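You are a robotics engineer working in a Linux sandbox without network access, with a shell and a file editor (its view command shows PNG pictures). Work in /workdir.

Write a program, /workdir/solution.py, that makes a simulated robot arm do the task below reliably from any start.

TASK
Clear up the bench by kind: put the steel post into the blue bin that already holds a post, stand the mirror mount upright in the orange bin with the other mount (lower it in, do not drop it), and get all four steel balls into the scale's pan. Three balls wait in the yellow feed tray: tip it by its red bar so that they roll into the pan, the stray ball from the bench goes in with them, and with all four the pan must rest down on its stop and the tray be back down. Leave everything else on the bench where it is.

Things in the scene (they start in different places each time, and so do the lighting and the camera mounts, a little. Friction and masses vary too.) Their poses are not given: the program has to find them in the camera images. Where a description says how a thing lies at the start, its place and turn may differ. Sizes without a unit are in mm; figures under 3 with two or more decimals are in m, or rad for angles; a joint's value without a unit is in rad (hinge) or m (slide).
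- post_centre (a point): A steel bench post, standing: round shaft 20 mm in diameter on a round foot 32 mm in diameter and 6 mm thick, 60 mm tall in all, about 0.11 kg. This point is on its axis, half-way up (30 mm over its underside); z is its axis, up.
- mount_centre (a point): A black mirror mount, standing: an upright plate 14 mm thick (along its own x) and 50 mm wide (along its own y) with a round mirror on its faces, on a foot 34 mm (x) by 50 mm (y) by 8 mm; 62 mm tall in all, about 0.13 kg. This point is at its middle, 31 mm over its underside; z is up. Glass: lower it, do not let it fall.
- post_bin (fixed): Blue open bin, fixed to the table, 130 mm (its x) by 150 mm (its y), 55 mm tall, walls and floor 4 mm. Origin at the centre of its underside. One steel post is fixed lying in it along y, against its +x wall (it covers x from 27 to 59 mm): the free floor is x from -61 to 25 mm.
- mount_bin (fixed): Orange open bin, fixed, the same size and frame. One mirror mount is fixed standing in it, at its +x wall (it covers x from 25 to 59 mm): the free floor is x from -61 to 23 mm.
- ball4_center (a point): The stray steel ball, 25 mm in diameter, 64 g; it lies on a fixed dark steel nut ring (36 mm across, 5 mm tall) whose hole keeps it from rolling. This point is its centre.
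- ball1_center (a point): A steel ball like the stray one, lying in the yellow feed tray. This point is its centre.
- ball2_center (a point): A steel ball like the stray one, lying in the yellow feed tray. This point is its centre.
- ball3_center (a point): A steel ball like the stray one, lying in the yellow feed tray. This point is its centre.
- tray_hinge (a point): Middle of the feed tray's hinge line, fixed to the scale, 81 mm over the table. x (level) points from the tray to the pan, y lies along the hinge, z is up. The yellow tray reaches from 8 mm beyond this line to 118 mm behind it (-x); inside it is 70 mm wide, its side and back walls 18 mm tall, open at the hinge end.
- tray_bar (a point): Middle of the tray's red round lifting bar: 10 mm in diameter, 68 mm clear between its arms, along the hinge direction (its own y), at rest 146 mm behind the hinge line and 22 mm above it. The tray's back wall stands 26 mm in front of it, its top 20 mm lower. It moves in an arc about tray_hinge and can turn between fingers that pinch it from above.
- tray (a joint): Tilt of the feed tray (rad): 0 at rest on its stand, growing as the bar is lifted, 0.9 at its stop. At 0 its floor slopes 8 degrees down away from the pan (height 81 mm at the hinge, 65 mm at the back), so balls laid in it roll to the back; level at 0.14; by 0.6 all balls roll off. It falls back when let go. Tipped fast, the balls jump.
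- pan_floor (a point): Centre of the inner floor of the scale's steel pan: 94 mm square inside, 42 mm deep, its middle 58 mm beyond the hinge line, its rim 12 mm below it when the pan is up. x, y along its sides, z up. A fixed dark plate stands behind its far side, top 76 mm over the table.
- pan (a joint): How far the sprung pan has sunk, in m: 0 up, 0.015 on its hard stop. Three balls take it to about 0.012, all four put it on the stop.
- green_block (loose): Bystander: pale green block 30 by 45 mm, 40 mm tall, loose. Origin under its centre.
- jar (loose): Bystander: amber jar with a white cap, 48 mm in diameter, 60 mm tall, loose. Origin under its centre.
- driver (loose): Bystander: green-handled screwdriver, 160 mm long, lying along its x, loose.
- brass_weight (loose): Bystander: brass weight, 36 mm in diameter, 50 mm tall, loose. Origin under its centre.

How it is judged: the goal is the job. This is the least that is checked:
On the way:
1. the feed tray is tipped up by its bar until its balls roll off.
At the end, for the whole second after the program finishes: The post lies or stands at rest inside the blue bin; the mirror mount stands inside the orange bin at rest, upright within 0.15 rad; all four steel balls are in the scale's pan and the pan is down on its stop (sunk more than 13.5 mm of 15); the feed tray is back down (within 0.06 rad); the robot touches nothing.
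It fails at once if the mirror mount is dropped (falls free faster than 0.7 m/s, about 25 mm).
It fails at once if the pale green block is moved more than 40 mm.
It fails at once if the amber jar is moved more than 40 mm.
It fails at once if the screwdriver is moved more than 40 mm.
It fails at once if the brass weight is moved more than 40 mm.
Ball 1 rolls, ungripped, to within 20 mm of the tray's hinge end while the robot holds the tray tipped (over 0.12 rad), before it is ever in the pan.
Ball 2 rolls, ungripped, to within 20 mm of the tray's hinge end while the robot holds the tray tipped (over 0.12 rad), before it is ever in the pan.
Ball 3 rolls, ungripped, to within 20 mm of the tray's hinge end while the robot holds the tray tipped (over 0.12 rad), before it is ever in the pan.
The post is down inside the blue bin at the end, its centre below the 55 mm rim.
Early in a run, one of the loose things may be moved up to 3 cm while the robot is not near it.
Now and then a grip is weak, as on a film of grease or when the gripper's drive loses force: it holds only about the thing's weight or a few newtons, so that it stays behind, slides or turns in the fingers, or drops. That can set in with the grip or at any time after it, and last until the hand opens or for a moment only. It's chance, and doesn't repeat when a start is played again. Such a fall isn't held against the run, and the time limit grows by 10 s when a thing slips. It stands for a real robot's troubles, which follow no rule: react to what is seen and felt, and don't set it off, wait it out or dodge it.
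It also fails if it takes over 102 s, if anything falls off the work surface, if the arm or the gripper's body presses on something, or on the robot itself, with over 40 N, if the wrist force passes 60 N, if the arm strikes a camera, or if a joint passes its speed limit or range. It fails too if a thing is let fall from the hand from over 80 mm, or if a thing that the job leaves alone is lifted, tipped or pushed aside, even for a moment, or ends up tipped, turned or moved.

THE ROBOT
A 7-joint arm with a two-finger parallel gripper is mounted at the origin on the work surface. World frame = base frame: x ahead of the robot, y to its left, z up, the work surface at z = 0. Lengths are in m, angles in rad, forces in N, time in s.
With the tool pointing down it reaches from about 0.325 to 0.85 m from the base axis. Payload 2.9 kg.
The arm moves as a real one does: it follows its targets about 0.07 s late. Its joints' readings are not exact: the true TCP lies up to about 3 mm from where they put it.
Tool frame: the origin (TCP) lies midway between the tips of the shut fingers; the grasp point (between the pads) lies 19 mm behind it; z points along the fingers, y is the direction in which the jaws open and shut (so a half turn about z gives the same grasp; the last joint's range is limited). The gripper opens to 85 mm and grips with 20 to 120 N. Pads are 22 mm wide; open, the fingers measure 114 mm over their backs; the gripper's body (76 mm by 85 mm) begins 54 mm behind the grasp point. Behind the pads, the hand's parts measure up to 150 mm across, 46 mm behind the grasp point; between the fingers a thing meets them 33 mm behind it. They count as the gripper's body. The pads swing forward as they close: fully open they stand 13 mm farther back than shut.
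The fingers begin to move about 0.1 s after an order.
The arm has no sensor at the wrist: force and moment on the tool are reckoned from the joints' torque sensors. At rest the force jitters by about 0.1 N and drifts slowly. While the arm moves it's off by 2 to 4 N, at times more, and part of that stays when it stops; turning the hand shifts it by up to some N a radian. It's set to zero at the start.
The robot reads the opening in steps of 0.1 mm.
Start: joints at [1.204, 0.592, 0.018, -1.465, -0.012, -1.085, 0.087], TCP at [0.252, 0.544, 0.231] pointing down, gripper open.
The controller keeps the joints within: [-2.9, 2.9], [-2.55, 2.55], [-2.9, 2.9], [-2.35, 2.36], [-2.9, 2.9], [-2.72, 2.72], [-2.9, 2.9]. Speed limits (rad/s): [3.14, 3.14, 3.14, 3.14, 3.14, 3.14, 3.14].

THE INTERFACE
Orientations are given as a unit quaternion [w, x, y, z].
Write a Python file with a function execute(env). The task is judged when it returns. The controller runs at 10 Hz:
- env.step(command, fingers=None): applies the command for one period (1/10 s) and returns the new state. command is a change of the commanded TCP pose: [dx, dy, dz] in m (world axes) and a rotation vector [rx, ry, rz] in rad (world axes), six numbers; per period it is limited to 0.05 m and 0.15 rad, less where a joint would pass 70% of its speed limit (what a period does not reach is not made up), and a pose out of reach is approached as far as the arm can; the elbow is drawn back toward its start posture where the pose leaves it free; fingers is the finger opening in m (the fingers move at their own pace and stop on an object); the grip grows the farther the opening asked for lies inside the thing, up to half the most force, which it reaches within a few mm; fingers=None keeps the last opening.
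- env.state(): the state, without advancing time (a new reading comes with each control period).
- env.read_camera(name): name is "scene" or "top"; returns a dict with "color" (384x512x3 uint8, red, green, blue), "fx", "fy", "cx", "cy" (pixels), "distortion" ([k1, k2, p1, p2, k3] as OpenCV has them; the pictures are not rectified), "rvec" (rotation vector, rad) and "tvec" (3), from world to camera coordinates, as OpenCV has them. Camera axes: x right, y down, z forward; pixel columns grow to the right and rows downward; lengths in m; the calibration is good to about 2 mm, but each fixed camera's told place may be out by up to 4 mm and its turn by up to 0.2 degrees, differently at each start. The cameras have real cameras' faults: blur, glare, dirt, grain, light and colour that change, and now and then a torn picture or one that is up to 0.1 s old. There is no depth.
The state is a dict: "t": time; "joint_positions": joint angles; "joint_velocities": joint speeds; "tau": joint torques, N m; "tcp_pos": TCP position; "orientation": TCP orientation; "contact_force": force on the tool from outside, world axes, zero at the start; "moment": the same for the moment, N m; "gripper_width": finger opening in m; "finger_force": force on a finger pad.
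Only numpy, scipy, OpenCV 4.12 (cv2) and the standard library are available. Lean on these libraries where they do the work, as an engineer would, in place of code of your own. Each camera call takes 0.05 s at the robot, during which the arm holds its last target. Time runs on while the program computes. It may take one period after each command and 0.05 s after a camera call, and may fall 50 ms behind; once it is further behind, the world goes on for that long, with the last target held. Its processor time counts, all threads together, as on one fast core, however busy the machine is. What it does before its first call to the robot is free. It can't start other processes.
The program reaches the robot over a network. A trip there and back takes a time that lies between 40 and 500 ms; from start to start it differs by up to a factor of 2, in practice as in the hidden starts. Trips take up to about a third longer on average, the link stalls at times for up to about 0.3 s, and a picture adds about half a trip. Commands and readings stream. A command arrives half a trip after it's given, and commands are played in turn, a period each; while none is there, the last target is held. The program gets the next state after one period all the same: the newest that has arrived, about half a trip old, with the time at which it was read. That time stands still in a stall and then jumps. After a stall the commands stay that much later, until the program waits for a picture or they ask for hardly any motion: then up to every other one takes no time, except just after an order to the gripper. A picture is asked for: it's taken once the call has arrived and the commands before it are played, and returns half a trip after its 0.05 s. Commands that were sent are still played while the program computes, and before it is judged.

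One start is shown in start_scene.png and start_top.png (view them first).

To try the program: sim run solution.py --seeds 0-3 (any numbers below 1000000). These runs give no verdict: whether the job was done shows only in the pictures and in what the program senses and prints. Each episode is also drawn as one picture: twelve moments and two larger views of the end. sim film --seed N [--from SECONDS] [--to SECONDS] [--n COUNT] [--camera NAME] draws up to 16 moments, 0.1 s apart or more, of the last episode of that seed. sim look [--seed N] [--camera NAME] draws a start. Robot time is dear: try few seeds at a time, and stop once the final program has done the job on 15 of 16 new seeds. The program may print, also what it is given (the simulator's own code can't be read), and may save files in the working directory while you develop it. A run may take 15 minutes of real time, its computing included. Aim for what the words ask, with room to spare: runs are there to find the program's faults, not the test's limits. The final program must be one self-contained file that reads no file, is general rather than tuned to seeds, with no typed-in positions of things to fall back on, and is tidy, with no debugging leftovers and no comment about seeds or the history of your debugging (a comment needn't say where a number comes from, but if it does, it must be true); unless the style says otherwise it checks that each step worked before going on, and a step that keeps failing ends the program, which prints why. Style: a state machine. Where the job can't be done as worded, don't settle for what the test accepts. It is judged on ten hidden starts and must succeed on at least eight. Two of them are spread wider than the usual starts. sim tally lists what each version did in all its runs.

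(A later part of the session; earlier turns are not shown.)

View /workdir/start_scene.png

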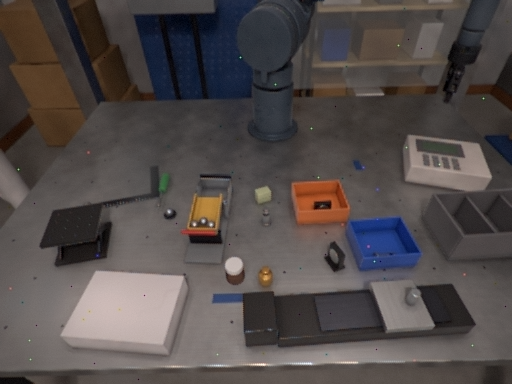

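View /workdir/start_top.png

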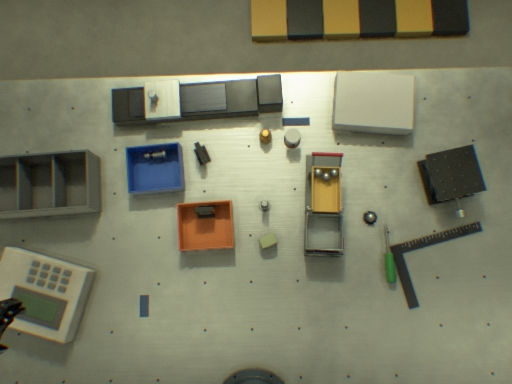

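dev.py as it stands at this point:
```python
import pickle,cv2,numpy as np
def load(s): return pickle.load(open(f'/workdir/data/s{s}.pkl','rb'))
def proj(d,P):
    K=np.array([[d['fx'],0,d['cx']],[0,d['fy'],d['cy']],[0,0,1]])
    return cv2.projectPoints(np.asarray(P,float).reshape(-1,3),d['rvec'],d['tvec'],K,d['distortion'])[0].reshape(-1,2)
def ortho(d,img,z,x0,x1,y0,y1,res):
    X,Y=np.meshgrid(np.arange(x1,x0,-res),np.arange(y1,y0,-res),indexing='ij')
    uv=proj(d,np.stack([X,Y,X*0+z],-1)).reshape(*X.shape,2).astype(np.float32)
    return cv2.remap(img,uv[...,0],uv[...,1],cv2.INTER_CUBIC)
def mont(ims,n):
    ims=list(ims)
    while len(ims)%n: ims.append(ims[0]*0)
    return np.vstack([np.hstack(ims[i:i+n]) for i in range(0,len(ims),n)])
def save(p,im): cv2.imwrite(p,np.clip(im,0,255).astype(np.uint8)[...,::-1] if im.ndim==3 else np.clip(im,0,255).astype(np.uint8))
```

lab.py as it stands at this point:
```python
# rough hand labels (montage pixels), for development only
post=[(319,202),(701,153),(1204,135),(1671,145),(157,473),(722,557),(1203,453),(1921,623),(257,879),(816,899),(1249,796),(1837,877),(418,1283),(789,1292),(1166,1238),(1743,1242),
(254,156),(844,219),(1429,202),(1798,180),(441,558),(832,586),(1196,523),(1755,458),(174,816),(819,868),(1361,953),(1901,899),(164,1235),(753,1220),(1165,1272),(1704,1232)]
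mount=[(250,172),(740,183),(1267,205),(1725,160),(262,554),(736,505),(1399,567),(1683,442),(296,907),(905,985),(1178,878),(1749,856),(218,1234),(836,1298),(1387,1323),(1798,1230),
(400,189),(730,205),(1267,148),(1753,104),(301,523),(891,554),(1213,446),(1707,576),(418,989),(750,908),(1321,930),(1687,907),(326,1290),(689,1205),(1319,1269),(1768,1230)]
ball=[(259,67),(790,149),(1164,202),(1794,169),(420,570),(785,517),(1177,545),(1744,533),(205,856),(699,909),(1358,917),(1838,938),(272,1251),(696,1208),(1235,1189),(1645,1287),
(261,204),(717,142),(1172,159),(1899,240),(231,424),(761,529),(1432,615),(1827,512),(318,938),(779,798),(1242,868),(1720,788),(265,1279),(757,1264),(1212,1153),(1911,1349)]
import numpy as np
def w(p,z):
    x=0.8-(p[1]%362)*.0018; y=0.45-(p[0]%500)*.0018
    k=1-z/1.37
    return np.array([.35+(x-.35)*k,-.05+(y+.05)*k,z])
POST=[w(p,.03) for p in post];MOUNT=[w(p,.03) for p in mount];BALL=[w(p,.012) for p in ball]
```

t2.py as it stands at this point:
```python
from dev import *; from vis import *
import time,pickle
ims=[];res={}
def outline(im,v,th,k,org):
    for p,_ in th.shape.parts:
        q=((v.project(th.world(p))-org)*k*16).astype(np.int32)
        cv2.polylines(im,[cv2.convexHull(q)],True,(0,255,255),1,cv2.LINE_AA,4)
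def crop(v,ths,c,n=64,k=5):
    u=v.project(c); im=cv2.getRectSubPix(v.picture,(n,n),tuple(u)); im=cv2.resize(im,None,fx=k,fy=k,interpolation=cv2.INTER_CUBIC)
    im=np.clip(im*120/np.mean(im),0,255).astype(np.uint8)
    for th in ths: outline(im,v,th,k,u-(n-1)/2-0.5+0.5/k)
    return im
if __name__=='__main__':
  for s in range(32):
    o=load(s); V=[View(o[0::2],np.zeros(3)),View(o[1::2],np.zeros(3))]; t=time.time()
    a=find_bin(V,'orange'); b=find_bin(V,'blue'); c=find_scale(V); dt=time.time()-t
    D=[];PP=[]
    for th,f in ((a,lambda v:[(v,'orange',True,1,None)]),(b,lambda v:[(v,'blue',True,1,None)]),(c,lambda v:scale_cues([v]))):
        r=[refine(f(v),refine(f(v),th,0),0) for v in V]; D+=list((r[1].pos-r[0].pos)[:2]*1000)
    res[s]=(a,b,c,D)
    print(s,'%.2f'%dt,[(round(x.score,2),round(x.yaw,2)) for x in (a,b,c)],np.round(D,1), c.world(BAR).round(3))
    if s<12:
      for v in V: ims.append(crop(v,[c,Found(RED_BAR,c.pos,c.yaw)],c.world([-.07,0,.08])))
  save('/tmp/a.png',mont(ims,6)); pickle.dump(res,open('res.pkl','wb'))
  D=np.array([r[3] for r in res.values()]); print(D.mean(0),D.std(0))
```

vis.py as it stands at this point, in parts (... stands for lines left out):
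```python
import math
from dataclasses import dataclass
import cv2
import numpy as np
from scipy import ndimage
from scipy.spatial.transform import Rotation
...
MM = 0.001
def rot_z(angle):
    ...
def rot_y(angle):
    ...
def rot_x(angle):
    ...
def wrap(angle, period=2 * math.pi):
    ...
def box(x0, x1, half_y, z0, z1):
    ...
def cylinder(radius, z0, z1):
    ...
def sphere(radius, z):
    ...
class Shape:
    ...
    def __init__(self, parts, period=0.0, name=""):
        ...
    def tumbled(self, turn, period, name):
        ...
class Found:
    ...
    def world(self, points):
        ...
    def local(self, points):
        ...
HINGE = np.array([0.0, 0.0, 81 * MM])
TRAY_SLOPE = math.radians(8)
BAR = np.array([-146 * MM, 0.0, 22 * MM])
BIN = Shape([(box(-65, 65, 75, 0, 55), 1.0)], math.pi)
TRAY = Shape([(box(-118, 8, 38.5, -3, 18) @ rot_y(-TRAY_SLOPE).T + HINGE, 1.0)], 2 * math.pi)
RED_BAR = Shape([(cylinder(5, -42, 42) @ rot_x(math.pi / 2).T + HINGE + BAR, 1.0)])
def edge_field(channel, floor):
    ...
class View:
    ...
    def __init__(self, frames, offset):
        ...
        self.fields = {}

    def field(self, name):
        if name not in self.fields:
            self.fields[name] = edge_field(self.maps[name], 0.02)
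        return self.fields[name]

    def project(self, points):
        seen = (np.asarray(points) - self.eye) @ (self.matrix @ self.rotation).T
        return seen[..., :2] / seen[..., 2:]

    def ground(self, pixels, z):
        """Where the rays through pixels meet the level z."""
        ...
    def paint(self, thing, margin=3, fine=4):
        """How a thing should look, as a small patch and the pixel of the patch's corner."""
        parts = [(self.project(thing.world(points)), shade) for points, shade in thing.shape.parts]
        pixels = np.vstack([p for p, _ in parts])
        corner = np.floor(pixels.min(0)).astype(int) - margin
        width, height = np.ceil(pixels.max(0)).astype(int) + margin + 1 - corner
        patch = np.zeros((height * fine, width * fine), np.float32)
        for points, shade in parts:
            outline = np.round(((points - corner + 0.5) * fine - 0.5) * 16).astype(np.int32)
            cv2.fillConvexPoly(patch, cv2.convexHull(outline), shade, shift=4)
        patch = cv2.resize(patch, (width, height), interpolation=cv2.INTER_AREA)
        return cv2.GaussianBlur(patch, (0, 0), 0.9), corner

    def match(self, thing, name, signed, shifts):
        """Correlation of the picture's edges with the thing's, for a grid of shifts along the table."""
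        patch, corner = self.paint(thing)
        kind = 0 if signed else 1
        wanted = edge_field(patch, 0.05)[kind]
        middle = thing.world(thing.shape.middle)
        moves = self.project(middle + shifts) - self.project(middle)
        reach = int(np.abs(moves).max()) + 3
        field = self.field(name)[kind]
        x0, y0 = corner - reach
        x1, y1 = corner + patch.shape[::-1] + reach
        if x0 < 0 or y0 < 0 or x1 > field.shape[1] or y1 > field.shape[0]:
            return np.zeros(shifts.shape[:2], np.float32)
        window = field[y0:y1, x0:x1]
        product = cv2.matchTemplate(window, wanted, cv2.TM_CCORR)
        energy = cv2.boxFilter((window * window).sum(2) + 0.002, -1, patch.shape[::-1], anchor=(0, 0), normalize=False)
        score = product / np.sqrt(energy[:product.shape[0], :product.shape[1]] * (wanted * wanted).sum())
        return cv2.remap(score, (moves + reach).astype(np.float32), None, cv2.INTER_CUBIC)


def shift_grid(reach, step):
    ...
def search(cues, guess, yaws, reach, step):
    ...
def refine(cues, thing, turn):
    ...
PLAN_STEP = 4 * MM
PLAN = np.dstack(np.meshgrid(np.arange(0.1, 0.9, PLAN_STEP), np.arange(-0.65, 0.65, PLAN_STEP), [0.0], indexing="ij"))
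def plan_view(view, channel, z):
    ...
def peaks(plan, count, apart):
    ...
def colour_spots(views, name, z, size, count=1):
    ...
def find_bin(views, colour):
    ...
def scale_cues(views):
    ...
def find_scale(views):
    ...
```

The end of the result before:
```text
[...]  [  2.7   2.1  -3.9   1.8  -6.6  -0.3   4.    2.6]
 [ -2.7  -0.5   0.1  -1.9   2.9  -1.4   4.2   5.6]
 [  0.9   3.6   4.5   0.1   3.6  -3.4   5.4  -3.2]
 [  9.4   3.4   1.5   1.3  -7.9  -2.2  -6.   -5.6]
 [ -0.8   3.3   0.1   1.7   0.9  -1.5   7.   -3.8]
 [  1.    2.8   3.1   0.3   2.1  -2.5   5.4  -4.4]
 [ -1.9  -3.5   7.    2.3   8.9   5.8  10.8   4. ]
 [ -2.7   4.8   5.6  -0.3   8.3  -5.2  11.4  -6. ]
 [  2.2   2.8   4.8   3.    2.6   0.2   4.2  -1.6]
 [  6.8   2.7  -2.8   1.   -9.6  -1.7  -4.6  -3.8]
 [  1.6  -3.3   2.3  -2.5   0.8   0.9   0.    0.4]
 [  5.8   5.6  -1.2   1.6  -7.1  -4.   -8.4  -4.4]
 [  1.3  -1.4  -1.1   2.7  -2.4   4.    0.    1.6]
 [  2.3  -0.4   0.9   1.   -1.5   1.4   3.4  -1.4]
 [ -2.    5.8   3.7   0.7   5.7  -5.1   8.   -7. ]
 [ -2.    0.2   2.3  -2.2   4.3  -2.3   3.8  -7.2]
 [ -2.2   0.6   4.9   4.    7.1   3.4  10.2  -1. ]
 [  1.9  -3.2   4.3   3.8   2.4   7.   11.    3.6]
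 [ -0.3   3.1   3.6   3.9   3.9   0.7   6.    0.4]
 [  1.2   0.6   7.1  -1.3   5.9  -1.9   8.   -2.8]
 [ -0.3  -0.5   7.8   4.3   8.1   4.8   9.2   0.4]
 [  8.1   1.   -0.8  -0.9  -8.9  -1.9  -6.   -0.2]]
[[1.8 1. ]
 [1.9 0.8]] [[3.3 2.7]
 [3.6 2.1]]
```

```bash
cd /workdir; cat >> vis.py <<'E'


def camera_offsets(views, fixtures):
    """Shifts that bring both cameras' ideas of the fixed things onto their mean, which halves the error."""
    gaps = []
    for found, cues_for in fixtures:
        top, scene = (search(cues_for([view]), found, [found.yaw], 14 * MM, 0.5 * MM) for view in views)
        gaps.append(scene.pos - top.pos)
    gap = np.average(gaps, axis=0, weights=(2, 1, 1))
    share = np.array([0.43, 0.55, 0.0])
    return [gap * share, gap * (share - 1)]


POST = Shape([(cylinder(16, 0, 6), -0.6), (cylinder(10, 6, 57), -1.0), (cylinder(7, 60, 60), 0.0)], name="standing")
MOUNT = Shape([(box(-17, 17, 25, 0, 8), -1.0), (box(-7, 7, 25, 8, 62), -1.0)], math.pi, "standing")
BALL_ON_RING = Shape([(cylinder(18, 0, 5), -1.0), (sphere(10, 16), -0.5), (sphere(4, 22), 0.2)], name="on ring")
JAR = Shape([(cylinder(24, 0, 48), -1.0), (cylinder(24, 48, 60), 0.5)])
BRASS = Shape([(cylinder(18, 0, 36), 1.0), (cylinder(10, 36, 50), 1.0)])
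BLOCK = Shape([(box(-15, 15, 22.5, 0, 40), 1.0)], math.pi)
HANDLE = Shape([(cylinder(12, -42, 42) @ rot_y(math.pi / 2).T + (0, 0, 12 * MM), 1.0)], math.pi)
E
cat > t4.py <<'E'
from dev import *; from vis import *; from lab import POST as LP, MOUNT as LM, BALL as LB
from t2 import crop
import time,pickle
def setup(s):
    o=load(s); V=[View(o[0::2],np.zeros(3)),View(o[1::2],np.zeros(3))]
    a=find_bin(V,'orange'); b=find_bin(V,'blue'); c=find_scale(V)
    off=camera_offsets(V,[(c,scale_cues),(a,lambda vs:[(v,'orange',True,1,None) for v in vs]),(b,lambda vs:[(v,'blue',True,1,None) for v in vs])])
    for v,f in zip(V,off): v.eye=v.eye+f
    a=find_bin(V,'orange'); b=find_bin(V,'blue'); c=find_scale(V)
    return V,a,b,c,off
if __name__=='__main__':
  S={s:setup(s) for s in range(32)}; pickle.dump(S,open('/tmp/S.pkl','wb'))
  e=pickle.load(open('camerr.pkl','rb'))
  r=np.array([e[s,0]+S[s][4][0][:2]*1000 for s in S]); print(r.mean(0),r.std(0),np.abs(r-r.mean(0)).max(0))
  ims=[]
  for s in (2,3,5,10,17,22):
    V,a,b,c,_=S[s]; ims.append(crop(V[0],[],b.world([.04,0,.01]),32,10))
  for s in (2,3,5,10,17,22):
    V,a,b,c,_=S[s]; ims.append(crop(V[1],[],c.world([.0,0,.04]),80,4))
  for s in (2,3,5,10,17,22):
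    V,a,b,c,_=S[s]; im=ortho(load(s)[0],V[0].picture,0,0,1,0,1,.1)
    X,Y=np.meshgrid(np.arange(-.2,.12,.001),np.arange(-.16,.16,.001),indexing='ij')
    im=cv2.remap(V[0].picture,V[0].project(c.world(np.dstack([X,Y,X*0]))).astype(np.float32),None,cv2.INTER_CUBIC)
    im=im*120/im.mean(); im[::50,::4]=255; im[::4,10::50]=255
    ims.append(im[:320,:320])
  save('/tmp/a.png',mont(ims,6))
E
python3 t4.py
```

View /tmp/a.png

```text
[3.14207384 0.1384405 ] [1.76364409 1.79973933] [3.88591117 3.86221648]
```

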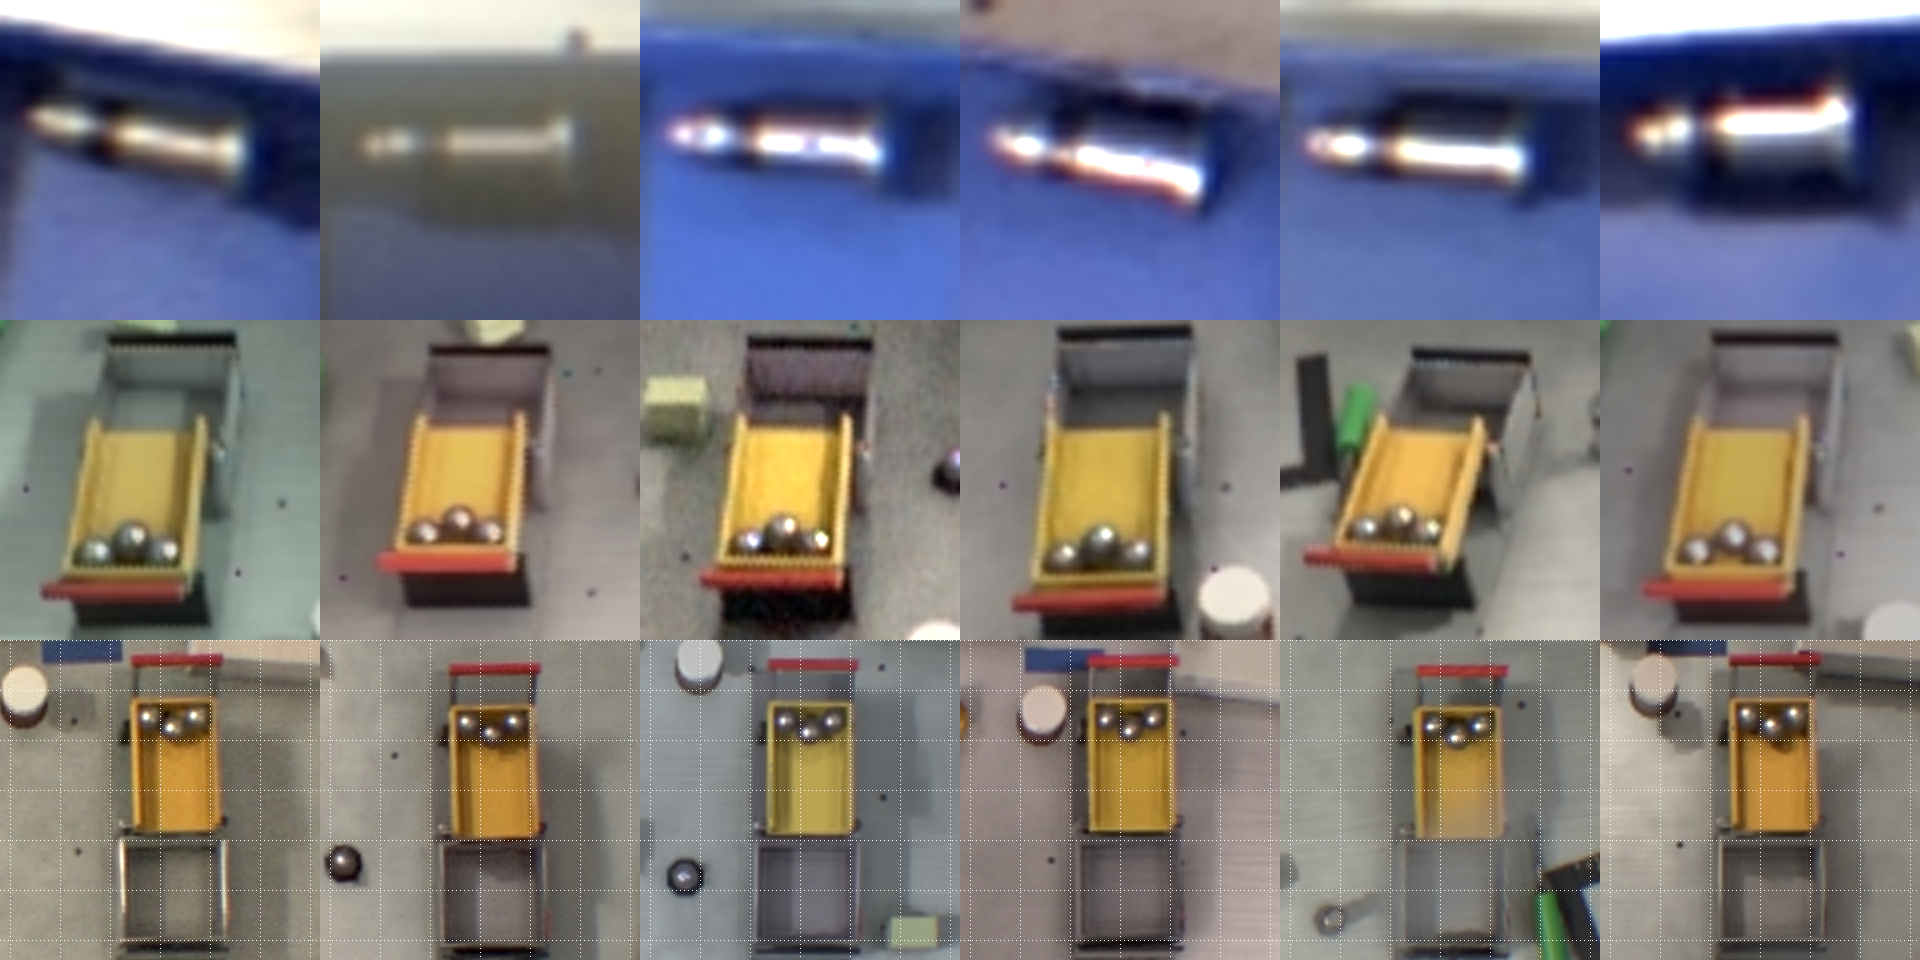

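```bash
cd /workdir; cat >> vis.py <<'E'


def blob_spots(view, channel, allowed, count):
    """Table points of compact things: places with edges in every direction."""
    plan = plan_view(view, channel, 20 * MM)
    _, doubled = edge_field(plan, 0.02)
    square = doubled * np.linalg.norm(doubled, axis=2, keepdims=True)
    energy = cv2.GaussianBlur(np.linalg.norm(square, axis=2), (0, 0), 3)
    lined_up = np.linalg.norm(cv2.GaussianBlur(square, (0, 0), 3), axis=2)
    return peaks(cv2.GaussianBlur(energy - lined_up, (0, 0), 2) * allowed, count, 20 * MM)
E
cat > t5.py <<'E'
from dev import *; from vis import *; from lab import POST as LP, MOUNT as LM, BALL as LB
from t2 import crop
import time,pickle
S=pickle.load(open('/tmp/S.pkl','rb'))
for s,(V,a,b,c,_) in S.items():
    r=np.linalg.norm(PLAN,axis=2); ok=(r>.3)&(r<.82)&(abs(PLAN[...,1])<.45)
    for th,(x0,x1,y) in ((a,(-.07,.07,.08)),(b,(-.07,.07,.08)),(c,(-.17,.12,.058))):
        l=th.local(PLAN); ok&=~((l[...,0]>x0)&(l[...,0]<x1)&(abs(l[...,1])<y))
    C=blob_spots(V[0],V[0].maps['light'],ok,40)
    line=f'{s:2d} '
    for sh,L in ((POST,LP),(MOUNT,LM),(BALL_ON_RING,LB)):
        t=time.time()
        R=[]
        for p in C:
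            f=search([(V[0],'light',True,1,None)],Found(sh,p),np.arange(0,sh.period or .1,.26),16*MM,2*MM)
            f2=search([(V[1],'light',False,1,None)],f,[f.yaw],4*MM,2*MM)
            f3=search([(V[0],'light',False,1,None)],f,[f.yaw],2*MM,2*MM)
            R.append((f.score,f2.score,f3.score,np.linalg.norm((f.pos-L[s])[:2]),min(np.linalg.norm((f.pos-l[s])[:2]) for l in (LP,LM,LB)),f.pos))
        R=[(*x,i) for i,x in enumerate(R)]
        T=max((x for x in R if x[3]<.012),key=lambda x:x[0],default=None)
        F=max((x for x in R if x[4]>.03),key=lambda x:x[0]+x[1]*.5); F2=max((x for x in R if x[3]>.03 and x[4]<.03),key=lambda x:x[0])
        line+=('#%2d T %.2f %.2f %.2f'%(T[-1],*T[:3]) if T else 'MISSING')+' F %.2f %.2f %.2f'%F[:3]+' (%.2f %5.2f)'%tuple(F[5][:2])+' O %.2f %.2f | '%F2[:2]
    print(line,'%.2f'%(time.time()-t))
E
python3 t5.py
```

```text
 0 #18 T 0.76 0.21 0.68 F 0.60 0.12 0.30 (0.80 -0.17) O 0.45 0.16 | # 1 T 0.77 0.59 0.76 F 0.53 0.34 0.27 (0.41 -0.41) O 0.59 0.18 | # 9 T 0.79 0.81 0.67 F 0.46 0.26 0.31 (0.38  0.36) O 0.80 0.59 |  0.06
 1 #25 T 0.70 0.79 0.56 F 0.60 0.32 0.28 (0.58  0.31) O 0.56 0.30 | # 1 T 0.83 0.83 0.78 F 0.53 0.21 0.30 (0.42 -0.42) O 0.55 0.23 | # 0 T 0.90 0.83 0.86 F 0.53 0.45 0.36 (0.76  0.02) O 0.78 0.28 |  0.06
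 2 #15 T 0.69 0.11 0.52 F 0.60 0.13 0.31 (0.30  0.30) O 0.66 0.25 | # 3 T 0.84 0.67 0.79 F 0.50 0.35 0.21 (0.41 -0.41) O 0.57 0.20 | # 0 T 0.88 0.54 0.79 F 0.61 0.04 0.50 (0.41 -0.29) O 0.53 0.46 |  0.06
 3 #10 T 0.77 0.10 0.52 F 0.61 0.20 0.36 (0.71 -0.04) O 0.63 0.35 | # 2 T 0.85 0.56 0.80 F 0.68 0.25 0.55 (0.48  0.34) O 0.55 0.28 | # 0 T 0.88 0.66 0.80 F 0.42 0.38 0.28 (0.72 -0.03) O 0.55 0.26 |  0.06
 4 #19 T 0.80 0.48 0.68 F 0.53 0.29 0.32 (0.28  0.25) O 0.58 0.26 | # 1 T 0.84 0.78 0.76 F 0.58 0.36 0.40 (0.73 -0.02) O 0.66 0.40 | # 0 T 0.92 0.79 0.87 F 0.56 0.45 0.50 (0.73 -0.02) O 0.76 0.41 |  0.06
 5 #12 T 0.78 0.13 0.64 F 0.60 0.15 0.31 (0.80 -0.17) O 0.52 0.34 | # 1 T 0.80 0.62 0.75 F 0.54 0.39 0.32 (0.49  0.17) O 0.59 0.03 | # 0 T 0.88 0.73 0.86 F 0.48 0.24 0.18 (0.42 -0.41) O 0.63 0.29 |  0.07
 6 #22 T 0.73 0.69 0.60 F 0.56 0.20 0.18 (0.65  0.32) O 0.51 0.32 | # 3 T 0.77 0.73 0.70 F 0.59 0.21 0.44 (0.32  0.33) O 0.59 0.23 | # 0 T 0.87 0.88 0.83 F 0.57 0.42 0.43 (0.77  0.03) O 0.71 0.26 |  0.06
 7 #13 T 0.76 0.10 0.59 F 0.66 0.24 0.45 (0.80 -0.17) O 0.69 0.33 | # 2 T 0.84 0.69 0.77 F 0.72 -0.02 0.57 (0.40  0.05) O 0.57 0.28 | # 0 T 0.90 0.70 0.80 F 0.55 0.33 0.32 (0.76 -0.03) O 0.74 0.32 |  0.06
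 8 #24 T 0.67 0.07 0.49 F 0.61 0.36 0.36 (0.34  0.32) O 0.51 0.29 | # 2 T 0.74 0.58 0.76 F 0.64 0.23 0.52 (0.72  0.03) O 0.52 0.19 | # 0 T 0.89 0.66 0.82 F 0.64 0.33 0.54 (0.71  0.02) O 0.72 0.21 |  0.06
 9 #21 T 0.64 0.19 0.46 F 0.55 0.14 0.37 (0.58  0.02) O 0.50 0.25 | # 5 T 0.66 0.04 0.59 F 0.51 0.34 0.31 (0.56  0.33) O 0.53 0.21 | # 0 T 0.85 0.67 0.83 F 0.53 0.24 0.42 (0.58  0.02) O 0.76 0.48 |  0.06
10 #12 T 0.73 0.65 0.70 F 0.48 0.39 0.24 (0.42 -0.40) O 0.55 -0.31 | # 3 T 0.78 0.61 0.75 F 0.53 0.39 0.36 (0.41 -0.41) O 0.56 -0.18 | # 0 T 0.89 0.17 0.84 F 0.49 0.28 0.22 (0.42 -0.41) O 0.81 0.29 |  0.06
11 #14 T 0.66 0.76 0.44 F 0.61 0.10 0.32 (0.80 -0.16) O 0.52 0.40 | # 2 T 0.66 0.68 0.51 F 0.54 0.22 0.40 (0.74  0.02) O 0.52 0.15 | # 0 T 0.87 0.81 0.85 F 0.57 0.39 0.47 (0.74  0.03) O 0.65 0.14 |  0.06
12 #15 T 0.75 0.10 0.52 F 0.60 0.18 0.32 (0.30  0.30) O 0.52 0.17 | # 1 T 0.74 0.60 0.67 F 0.49 0.33 0.44 (0.35 -0.38) O 0.54 0.14 | # 0 T 0.78 0.55 0.81 F 0.49 0.31 0.30 (0.45  0.13) O 0.54 0.29 |  0.06
13 #23 T 0.64 -0.11 0.48 F 0.60 0.30 0.53 (0.45  0.03) O 0.64 0.32 | # 5 T 0.84 0.34 0.78 F 0.62 0.27 0.51 (0.41  0.36) O 0.52 -0.08 | # 0 T 0.92 0.68 0.87 F 0.48 0.24 0.19 (0.42 -0.41) O 0.65 0.11 |  0.06
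14 #11 T 0.80 0.14 0.67 F 0.65 0.16 0.48 (0.72 -0.03) O 0.64 0.37 | # 8 T 0.81 0.46 0.78 F 0.63 0.20 0.41 (0.40 -0.08) O 0.56 0.09 | # 0 T 0.88 0.55 0.82 F 0.59 0.31 0.39 (0.73 -0.04) O 0.63 0.13 |  0.06
15 #21 T 0.79 0.22 0.61 F 0.60 0.19 0.33 (0.30  0.30) O 0.59 0.30 | # 2 T 0.86 0.70 0.81 F 0.57 0.17 0.35 (0.79 -0.24) O 0.57 0.13 | # 0 T 0.91 0.63 0.87 F 0.50 0.24 0.41 (0.28 -0.44) O 0.63 0.25 |  0.06
16 #21 T 0.62 0.10 0.38 F 0.60 0.13 0.36 (0.34 -0.38) O 0.52 0.24 | # 2 T 0.78 0.70 0.73 F 0.58 0.18 0.42 (0.80 -0.23) O 0.49 0.16 | # 0 T 0.83 0.43 0.81 F 0.53 0.15 0.34 (0.71  0.24) O 0.57 0.22 |  0.06
17 #19 T 0.77 0.36 0.66 F 0.61 0.21 0.46 (0.46 -0.13) O 0.60 0.36 | # 3 T 0.83 0.70 0.85 F 0.56 0.32 0.39 (0.53  0.35) O 0.58 0.33 | # 0 T 0.91 0.85 0.87 F 0.46 0.31 0.46 (0.47 -0.13) O 0.77 0.43 |  0.06
18 #13 T 0.71 0.50 0.55 F 0.48 0.30 0.24 (0.74  0.08) O 0.47 0.39 | # 1 T 0.74 0.61 0.71 F 0.55 0.33 0.31 (0.73  0.09) O 0.53 0.27 | # 0 T 0.83 0.82 0.83 F 0.54 0.41 0.48 (0.77 -0.03) O 0.74 0.32 |  0.07
19 #11 T 0.75 0.19 0.58 F 0.62 0.04 0.32 (0.27  0.30) O 0.80 0.30 | # 1 T 0.82 0.60 0.73 F 0.57 0.23 0.30 (0.40  0.01) O 0.63 0.24 | # 0 T 0.91 0.80 0.86 F 0.48 0.26 0.23 (0.47  0.40) O 0.64 0.49 |  0.06
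20 # 8 T 0.72 0.62 0.55 F 0.63 0.27 0.39 (0.55  0.36) O 0.53 0.29 | # 3 T 0.68 0.68 0.66 F 0.56 0.27 0.35 (0.43  0.07) O 0.53 0.23 | # 0 T 0.89 0.80 0.81 F 0.49 0.29 0.40 (0.71 -0.04) O 0.58 0.09 |  0.06
21 # 8 T 0.62 -0.21 0.54 F 0.61 0.30 0.44 (0.70  0.00) O 0.71 0.37 | # 3 T 0.76 0.58 0.68 F 0.64 0.29 0.49 (0.70  0.00) O 0.55 0.30 | # 0 T 0.90 0.56 0.83 F 0.68 0.37 0.48 (0.71  0.01) O 0.78 0.14 |  0.06
22 #18 T 0.79 0.17 0.60 F 0.63 0.18 0.39 (0.76  0.02) O 0.51 0.21 | # 7 T 0.67 0.73 0.54 F 0.71 -0.01 0.57 (0.42 -0.11) O 0.55 0.28 | # 1 T 0.83 0.52 0.79 F 0.55 0.33 0.35 (0.77  0.03) O 0.57 0.31 |  0.07
23 #13 T 0.75 0.27 0.56 F 0.68 0.21 0.53 (0.70 -0.00) O 0.75 0.38 | # 2 T 0.85 0.56 0.81 F 0.70 0.25 0.53 (0.69  0.00) O 0.59 0.18 | # 1 T 0.92 0.70 0.85 F 0.69 0.40 0.49 (0.71 -0.00) O 0.57 0.28 |  0.06
24 #13 T 0.73 0.14 0.52 F 0.51 0.35 0.42 (0.47  0.03) O 0.57 0.32 | # 6 T 0.83 0.46 0.82 F 0.55 0.52 0.40 (0.36  0.17) O 0.54 0.25 | # 0 T 0.90 0.73 0.86 F 0.49 0.26 0.27 (0.47  0.05) O 0.53 0.22 |  0.06
25 #10 T 0.75 0.27 0.53 F 0.58 0.16 0.36 (0.73 -0.01) O 0.68 0.35 | # 2 T 0.87 0.64 0.81 F 0.58 0.18 0.34 (0.71  0.00) O 0.54 0.20 | # 0 T 0.89 0.74 0.83 F 0.46 0.37 0.30 (0.72 -0.01) O 0.58 0.34 |  0.06
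26 #16 T 0.75 0.46 0.62 F 0.59 0.17 0.33 (0.66  0.26) O 0.48 0.03 | # 1 T 0.74 0.33 0.67 F 0.48 0.32 0.27 (0.32  0.18) O 0.57 0.08 | # 0 T 0.83 0.63 0.84 F 0.47 0.21 0.37 (0.28 -0.44) O 0.63 0.17 |  0.06
27 #20 T 0.61 0.13 0.37 F 0.71 0.26 0.52 (0.73  0.01) O 0.70 0.45 | # 5 T 0.81 0.57 0.79 F 0.70 0.30 0.56 (0.42 -0.02) O 0.49 0.28 | # 0 T 0.88 0.63 0.79 F 0.68 0.37 0.45 (0.74  0.01) O 0.54 0.32 |  0.06
28 #18 T 0.78 0.19 0.60 F 0.68 0.21 0.45 (0.74  0.03) O 0.51 0.00 | # 1 T 0.82 0.18 0.76 F 0.65 0.22 0.45 (0.73  0.04) O 0.54 0.25 | # 0 T 0.79 0.63 0.78 F 0.49 0.38 0.39 (0.75  0.03) O 0.62 0.33 |  0.06
29 #18 T 0.70 0.07 0.49 F 0.59 0.10 0.31 (0.30  0.30) O 0.64 0.30 | # 2 T 0.76 0.62 0.74 F 0.52 0.41 0.27 (0.41 -0.41) O 0.56 0.22 | # 0 T 0.90 0.59 0.82 F 0.42 0.35 0.20 (0.29  0.30) O 0.60 0.33 |  0.06
30 #24 T 0.54 0.06 0.29 F 0.61 0.12 0.36 (0.35 -0.38) O 0.53 0.19 | # 3 T 0.65 0.62 0.54 F 0.57 0.23 0.43 (0.80 -0.23) O 0.44 0.16 | # 0 T 0.86 0.73 0.79 F 0.56 0.24 0.48 (0.41  0.01) O 0.55 0.33 |  0.06
31 #18 T 0.63 0.32 0.51 F 0.60 0.22 0.28 (0.72  0.07) O 0.59 0.20 | # 2 T 0.76 0.68 0.66 F 0.57 0.37 0.46 (0.74 -0.01) O 0.54 0.22 | # 0 T 0.90 0.49 0.84 F 0.55 0.44 0.41 (0.73 -0.01) O 0.69 0.15 |  0.06
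```

```bash
cd /workdir; python3 - <<'E'
s=open('vis.py').read()
s=s.replace('''        energy = cv2.boxFilter((window * window).sum(2) + 0.002, -1, patch.shape[::-1], anchor=(0, 0), normalize=False)
        score = product / np.sqrt(energy[:product.shape[0], :product.shape[1]] * (wanted * wanted).sum())
''','''        near = cv2.dilate((np.abs(patch) > 0.1).astype(np.float32), np.ones((3, 3)))
        energy = cv2.matchTemplate(self.energy(name)[y0:y1, x0:x1], near, cv2.TM_CCORR)
        score = product / np.sqrt(energy * (wanted * wanted).sum())
''')
s=s.replace('''    def project(self''','''    def energy(self, name):
        if (name, "energy") not in self.fields:
            self.fields[name, "energy"] = np.square(self.field(name)[0]).sum(2) + 0.002
        return self.fields[name, "energy"]

    def project(self''')
open('vis.py','w').write(s)
E
cat > t6.py <<'E'
from dev import *; import vis; from vis import *; from lab import POST as LP, MOUNT as LM, BALL as LB
from t2 import crop
import time,pickle
from scipy.optimize import minimize
S=pickle.load(open('/tmp/S.pkl','rb'))
P={s:search([(S[s][0][0],'light',True,1,None)],Found(POST,LP[s]*(1,1,0)),[0],10*MM,.5*MM) for s in S}
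def mk(p): return Shape([(cylinder(p[0],0,6),p[1]),(cylinder(p[2],6,p[6]),p[7]),(cylinder(p[8],p[6],56),-1),(cylinder(p[3],p[5],p[5]),p[4])])
def f(p): 
    sh=mk(p); return -np.mean([search([(S[s][0][0],'light',True,1,None)],Found(sh,P[s].pos),[0],3*MM,MM).score for s in S])
x0=np.array([16,-.6,10,7,0,60,40,-1,10.]); print(f(x0))
r=minimize(f,x0,method='Nelder-Mead',options=dict(maxfev=400,initial_simplex=np.vstack([x0,x0+np.diag([1,.3,2,1.5,.4,4,10,.3,2])]))); print(r.x.round(2),r.fun)
sh=mk(r.x); P={s:search([(S[s][0][0],'light',True,1,None)],Found(sh,P[s].pos),[0],6*MM,.5*MM) for s in S}
print([round(p.score,2) for p in P.values()])
lit=[0,2,3,5,7,8,9,12,14,15,16,22,23,24,25,27,28,29,30,19,17]
def mk2(p): return Shape([(cylinder(16,0,6),p[0]),(cylinder(10,6,p[1]),p[2]),(cylinder(p[7],p[1],p[3]),-1),(cylinder(p[4],p[5],60),p[6])])
def f2(p):
    sh=mk2(p); return -np.mean([search([(S[s][0][1],'light',True,1,None)],Found(sh,P[s].pos),[0],3*MM,MM).score for s in lit])
x0=np.array([-.3,38,0,45,8,52,.3,10]); print(f2(x0))
r=minimize(f2,x0,method='Nelder-Mead',options=dict(maxfev=500,initial_simplex=np.vstack([x0,x0+np.diag([.3,4,.3,4,1.5,4,.3,2])]))); print(r.x.round(2),r.fun)
sh=mk2(r.x); R=[search([(S[s][0][1],'light',True,1,None)],Found(sh,P[s].pos),[0],5*MM,.5*MM) for s in S]
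D=Shape([(cylinder(16,0,6),-1),(cylinder(10,6,57),-1)])
R2=[search([(S[s][0][1],'light',True,1,None)],Found(D,P[s].pos),[0],5*MM,.5*MM) for s in S]
for s in S: print(s,round(R[s].score,2),((R[s].pos-P[s].pos)*1000).round(1)[:2],round(R2[s].score,2),((R2[s].pos-P[s].pos)*1000).round(1)[:2])
save('/tmp/a.png',mont([crop(v,[Found(POST,P[s].pos)],P[s].pos+(0,0,.03),26,8) for s in S for v in S[s][0]],8))
E
python3 t6.py
```

View /tmp/a.png

```text
-0.7988004051148891
[ 1.449e+01 -1.200e-01  3.110e+00  9.850e+00 -2.000e-02  4.952e+01
  5.976e+01 -5.300e-01  7.110e+00] -1.5012889802455902
[2.3, 1.46, 1.46, 1.18, 1.29, 1.77, 1.36, 1.44, 1.71, 1.68, 1.27, 1.44, 1.2, 3.51, 1.35, 1.36, 1.5, 1.88, 1.33, 1.74, 1.19, 2.04, 1.23, 1.35, 1.12, 1.31, 1.45, 1.18, 1.35, 1.28, 0.95, 1.46]
-0.5898129798117138
[-1.000e-01  4.032e+01  4.000e-02  4.511e+01  1.131e+01  4.575e+01
  7.000e-02  7.840e+00] -1.6383779843648274
0 2.17 [-2.5  4. ] 0.35 [ 5. -5.]
1 0.27 [-5.  5.] 0.89 [-2.5  2. ]
2 1.75 [-3.  0.] 0.37 [-3.5 -5. ]
3 1.8 [-5.  0.] 0.28 [-5. -5.]
4 1.22 [-2.  2.] 0.83 [1. 1.]
5 1.79 [-4. -2.] 0.47 [-3. -4.]
6 1.11 [-4.5  0. ] 0.77 [1.  0.5]
7 1.14 [-2.  2.] 0.39 [-5. -1.]
8 2.03 [-2.   2.5] 0.22 [5. 5.]
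9 1.55 [-1.5  1.5] 0.49 [ 5. -5.]
10 nan [-5. -5.] 0.8 [ 5. -1.]
11 0.31 [-5. -2.] 0.78 [ 1.5 -1.5]
12 1.62 [1.5 2. ] 0.17 [-5.  5.]
13 0.57 [-3. -2.] 0.1 [-5. -5.]
14 1.59 [-5.   1.5] -0.01 [5. 5.]
15 1.58 [-5.   2.5] 0.42 [-5.   4.5]
16 1.79 [-2.   4.5] 0.02 [-5.  5.]
17 1.22 [-2.5  4. ] 0.75 [-1.5  2.5]
18 1.33 [-0.5 -1.5] 0.71 [5.  1.5]
19 1.57 [-3.5  2. ] 0.63 [-4.5  2. ]
20 0.91 [-2.5  0.5] 0.79 [5. 5.]
21 0.38 [5. 5.] -0.02 [ 5. -5.]
22 1.5 [-4.5 -1. ] 0.39 [-5.  -0.5]
23 1.81 [-4.5  2. ] 0.44 [-4.5  1.5]
24 2.42 [-5.  -0.5] 0.29 [-1.5 -5. ]
25 1.55 [-2.5  1. ] 0.55 [-1.5  0.5]
26 1.0 [-5.   2.5] 0.65 [-2.  4.]
27 1.32 [1.  4.5] 0.26 [-2.  4.]
28 1.68 [-2.5 -1. ] 0.27 [-5.  0.]
29 1.67 [-0.5  1. ] 0.26 [-5. -5.]
30 1.49 [-1.5 -2. ] 0.33 [-2.   1.5]
31 0.32 [-1.5  3. ] 0.37 [-5.   3.5]
/workdir/vis.py:186: RuntimeWarning: divide by zero encountered in divide
  score = product / np.sqrt(energy * (wanted * wanted).sum())
```

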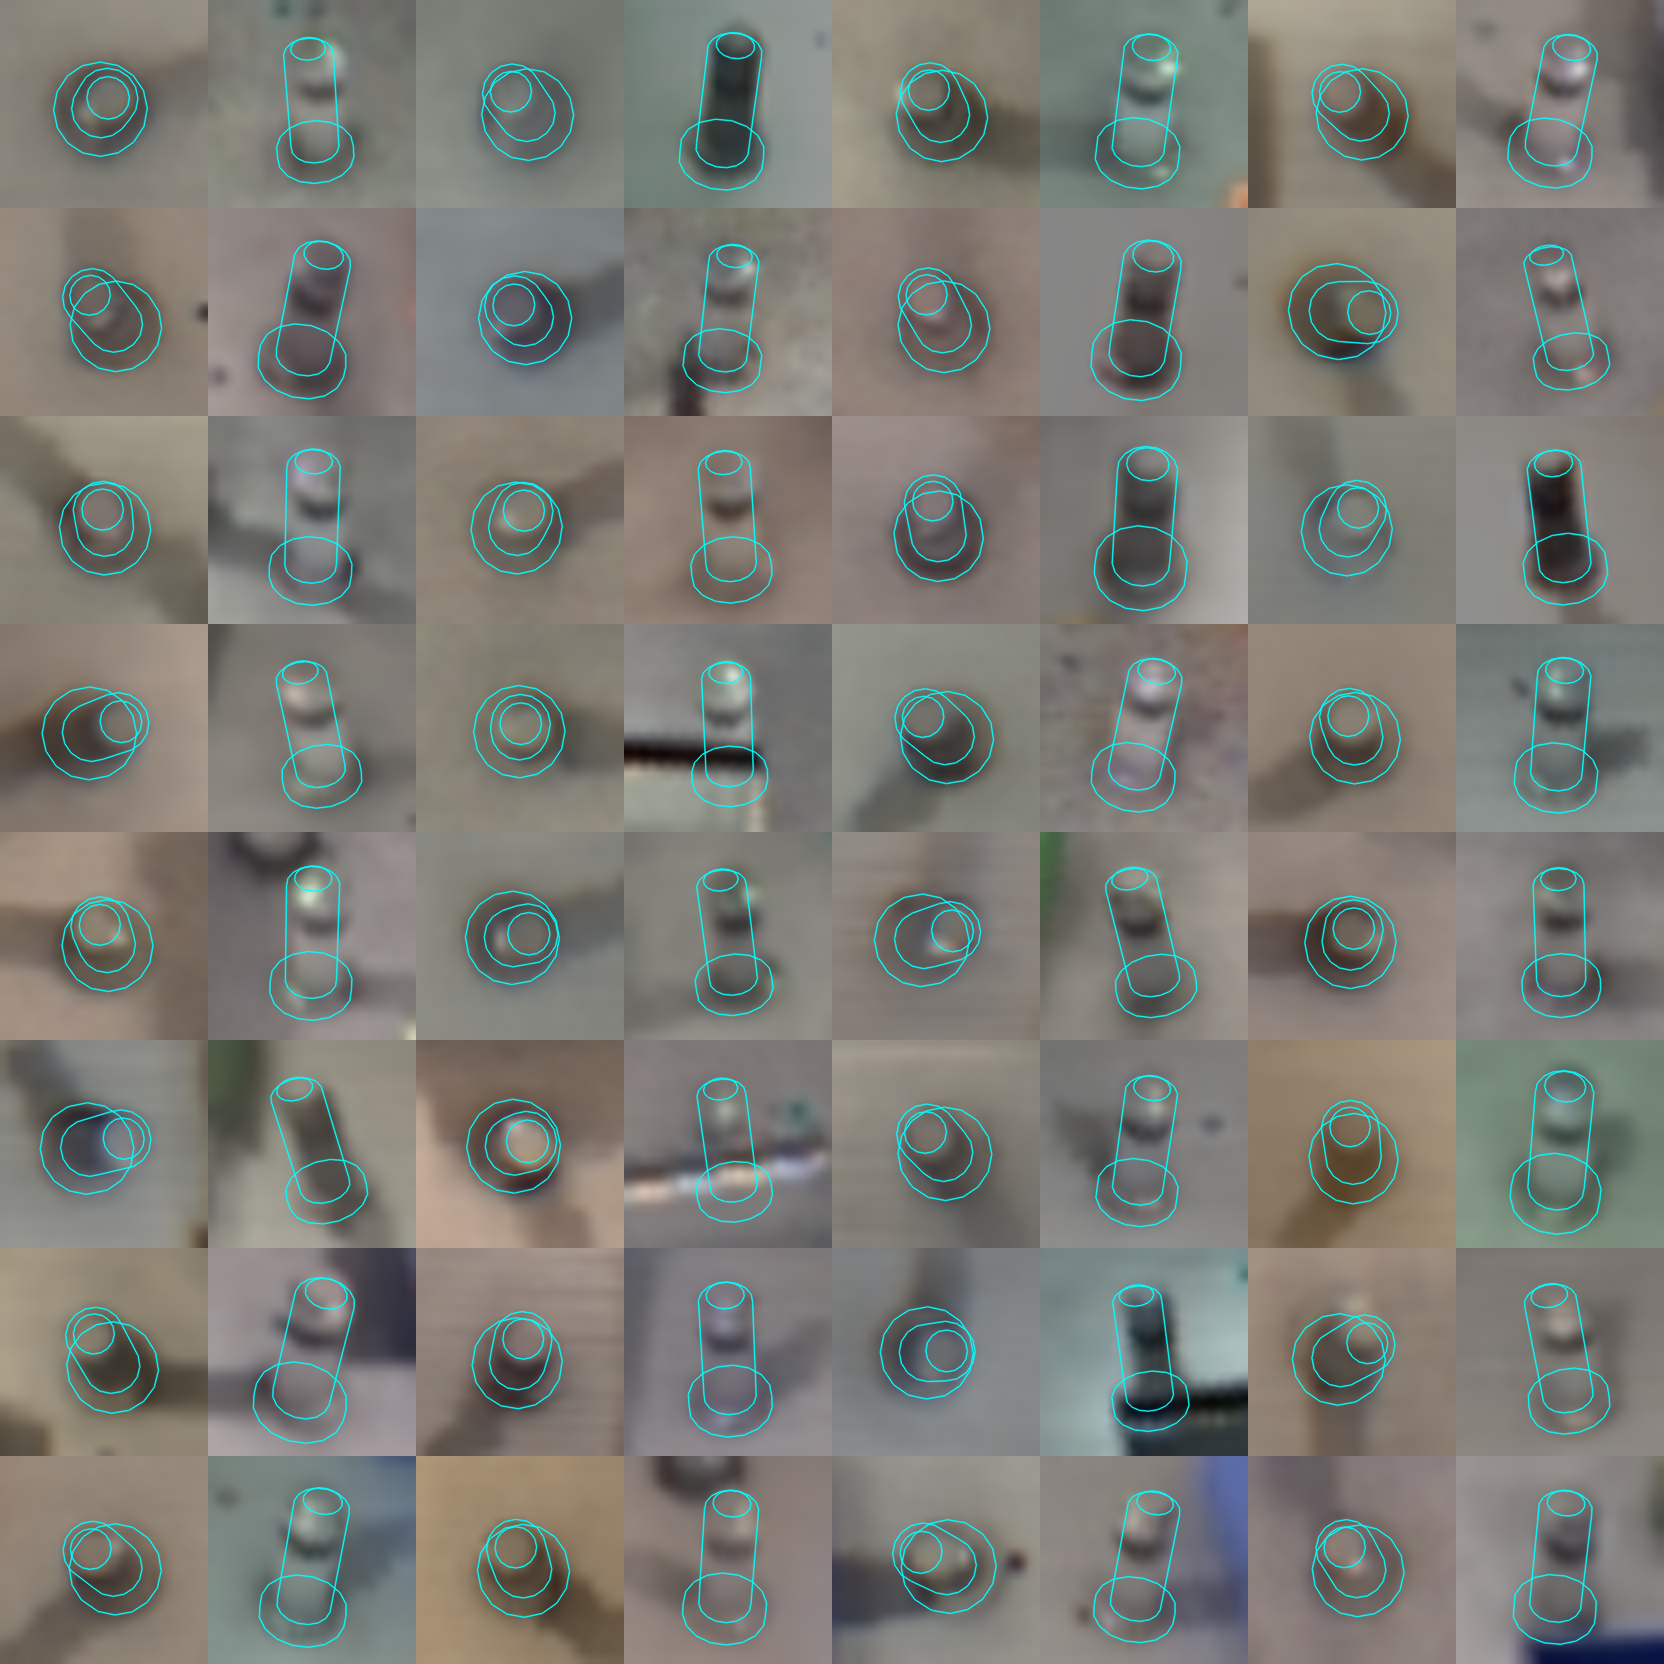

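```bash
cd /workdir; python3 - <<'E'
s=open('vis.py').read()
s=s.replace('''        patch = np.zeros((height * fine, width * fine), np.float32)
''','''        patch = np.zeros((height * fine, width * fine, 2), np.float32)
''')
s=s.replace("cv2.convexHull(outline), shade, shift=4)","cv2.convexHull(outline), (shade, 1.0), shift=4)")
s=s.replace('''        patch = cv2.resize(patch, (width, height), interpolation=cv2.INTER_AREA)
        return cv2.GaussianBlur(patch, (0, 0), 0.9), corner''','''        patch = cv2.resize(patch, (width, height), interpolation=cv2.INTER_AREA)
        shades, cover = cv2.split(cv2.GaussianBlur(patch, (0, 0), 0.9))
        return shades, (cover > 0.02).astype(np.float32), corner''')
s=s.replace("patch, corner = self.paint(thing)","patch, near, corner = self.paint(thing)")
s=s.replace("wanted = edge_field(patch, 0.05)[kind]","wanted = edge_field(patch, 0.05)[kind] * near[..., None]")
s=s.replace("        near = cv2.dilate((np.abs(patch) > 0.1).astype(np.float32), np.ones((3, 3)))\n","")
open('vis.py','w').write(s)
E
python3 t6.py
```

```text
-0.7869037836790085
[17.13 -0.78 11.12  7.7  -0.18 58.39 39.3  -0.91  9.6 ] -0.8152220193296671
[0.89, 0.83, 0.8, 0.83, 0.9, 0.83, 0.86, 0.89, 0.82, 0.8, 0.86, 0.8, 0.82, 0.76, 0.88, 0.84, 0.75, 0.88, 0.81, 0.81, 0.83, 0.8, 0.83, 0.83, 0.81, 0.82, 0.83, 0.69, 0.86, 0.77, 0.64, 0.77]
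-0.5567571407272702
[-0.34 38.78  0.   45.86 10.7  45.25  0.    9.81] -0.6691208396639142
0 0.78 [-3.  4.] 0.37 [ 5.  -4.5]
1 0.39 [-5.   2.5] 0.89 [-1.5  2. ]
2 0.67 [-1.5 -0.5] 0.35 [-3. -5.]
3 0.65 [-5.  2.] 0.28 [-5. -5.]
4 0.64 [-1.5  1. ] 0.83 [1.  1.5]
5 0.69 [-3.5 -0.5] 0.46 [-2. -2.]
6 0.52 [-4.5 -0.5] 0.77 [1.  0.5]
7 0.72 [-2.5  0.5] 0.37 [-5. -2.]
8 0.77 [-2.   1.5] 0.23 [5. 5.]
9 0.76 [-2.   1.5] 0.49 [ 5. -4.]
10 0.47 [-1.5  1.5] 0.79 [ 5. -1.]
11 0.37 [-5.  -2.5] 0.79 [ 2.  -1.5]
12 0.64 [-0.5  2. ] 0.18 [-5.  5.]
13 0.11 [-5.  -1.5] 0.15 [-5. -5.]
14 0.51 [-5.  3.] -0.02 [5. 5.]
15 0.68 [-4.   1.5] 0.42 [-5.  5.]
16 0.51 [-2.  2.] 0.1 [4.5 5. ]
17 0.72 [-3.   2.5] 0.75 [-1.5  2. ]
18 0.67 [-1.5  0.5] 0.72 [5.  1.5]
19 0.82 [-3.   1.5] 0.62 [-2.5  1.5]
20 0.38 [-1.  4.] 0.83 [5. 5.]
21 0.15 [5. 1.] -0.01 [ 5. -5.]
22 0.71 [-3.   1.5] 0.38 [-3.5  0. ]
23 0.68 [-2.5  2.5] 0.44 [-2.5  2.5]
24 0.56 [-4.5 -0.5] 0.29 [-1. -5.]
25 0.71 [-2.  1.] 0.54 [-1.5  1. ]
26 0.51 [-5.   0.5] 0.67 [-2.5  1.5]
27 0.68 [-2.5  2.5] 0.23 [-3.  3.]
28 0.71 [-3.  -0.5] 0.26 [-5.   0.5]
29 0.56 [-1.5  0.5] 0.24 [-5. -5.]
30 0.67 [-1.5  1.5] 0.32 [-1.  5.]
31 0.35 [-3.5  3. ] 0.39 [-5.  4.]
```

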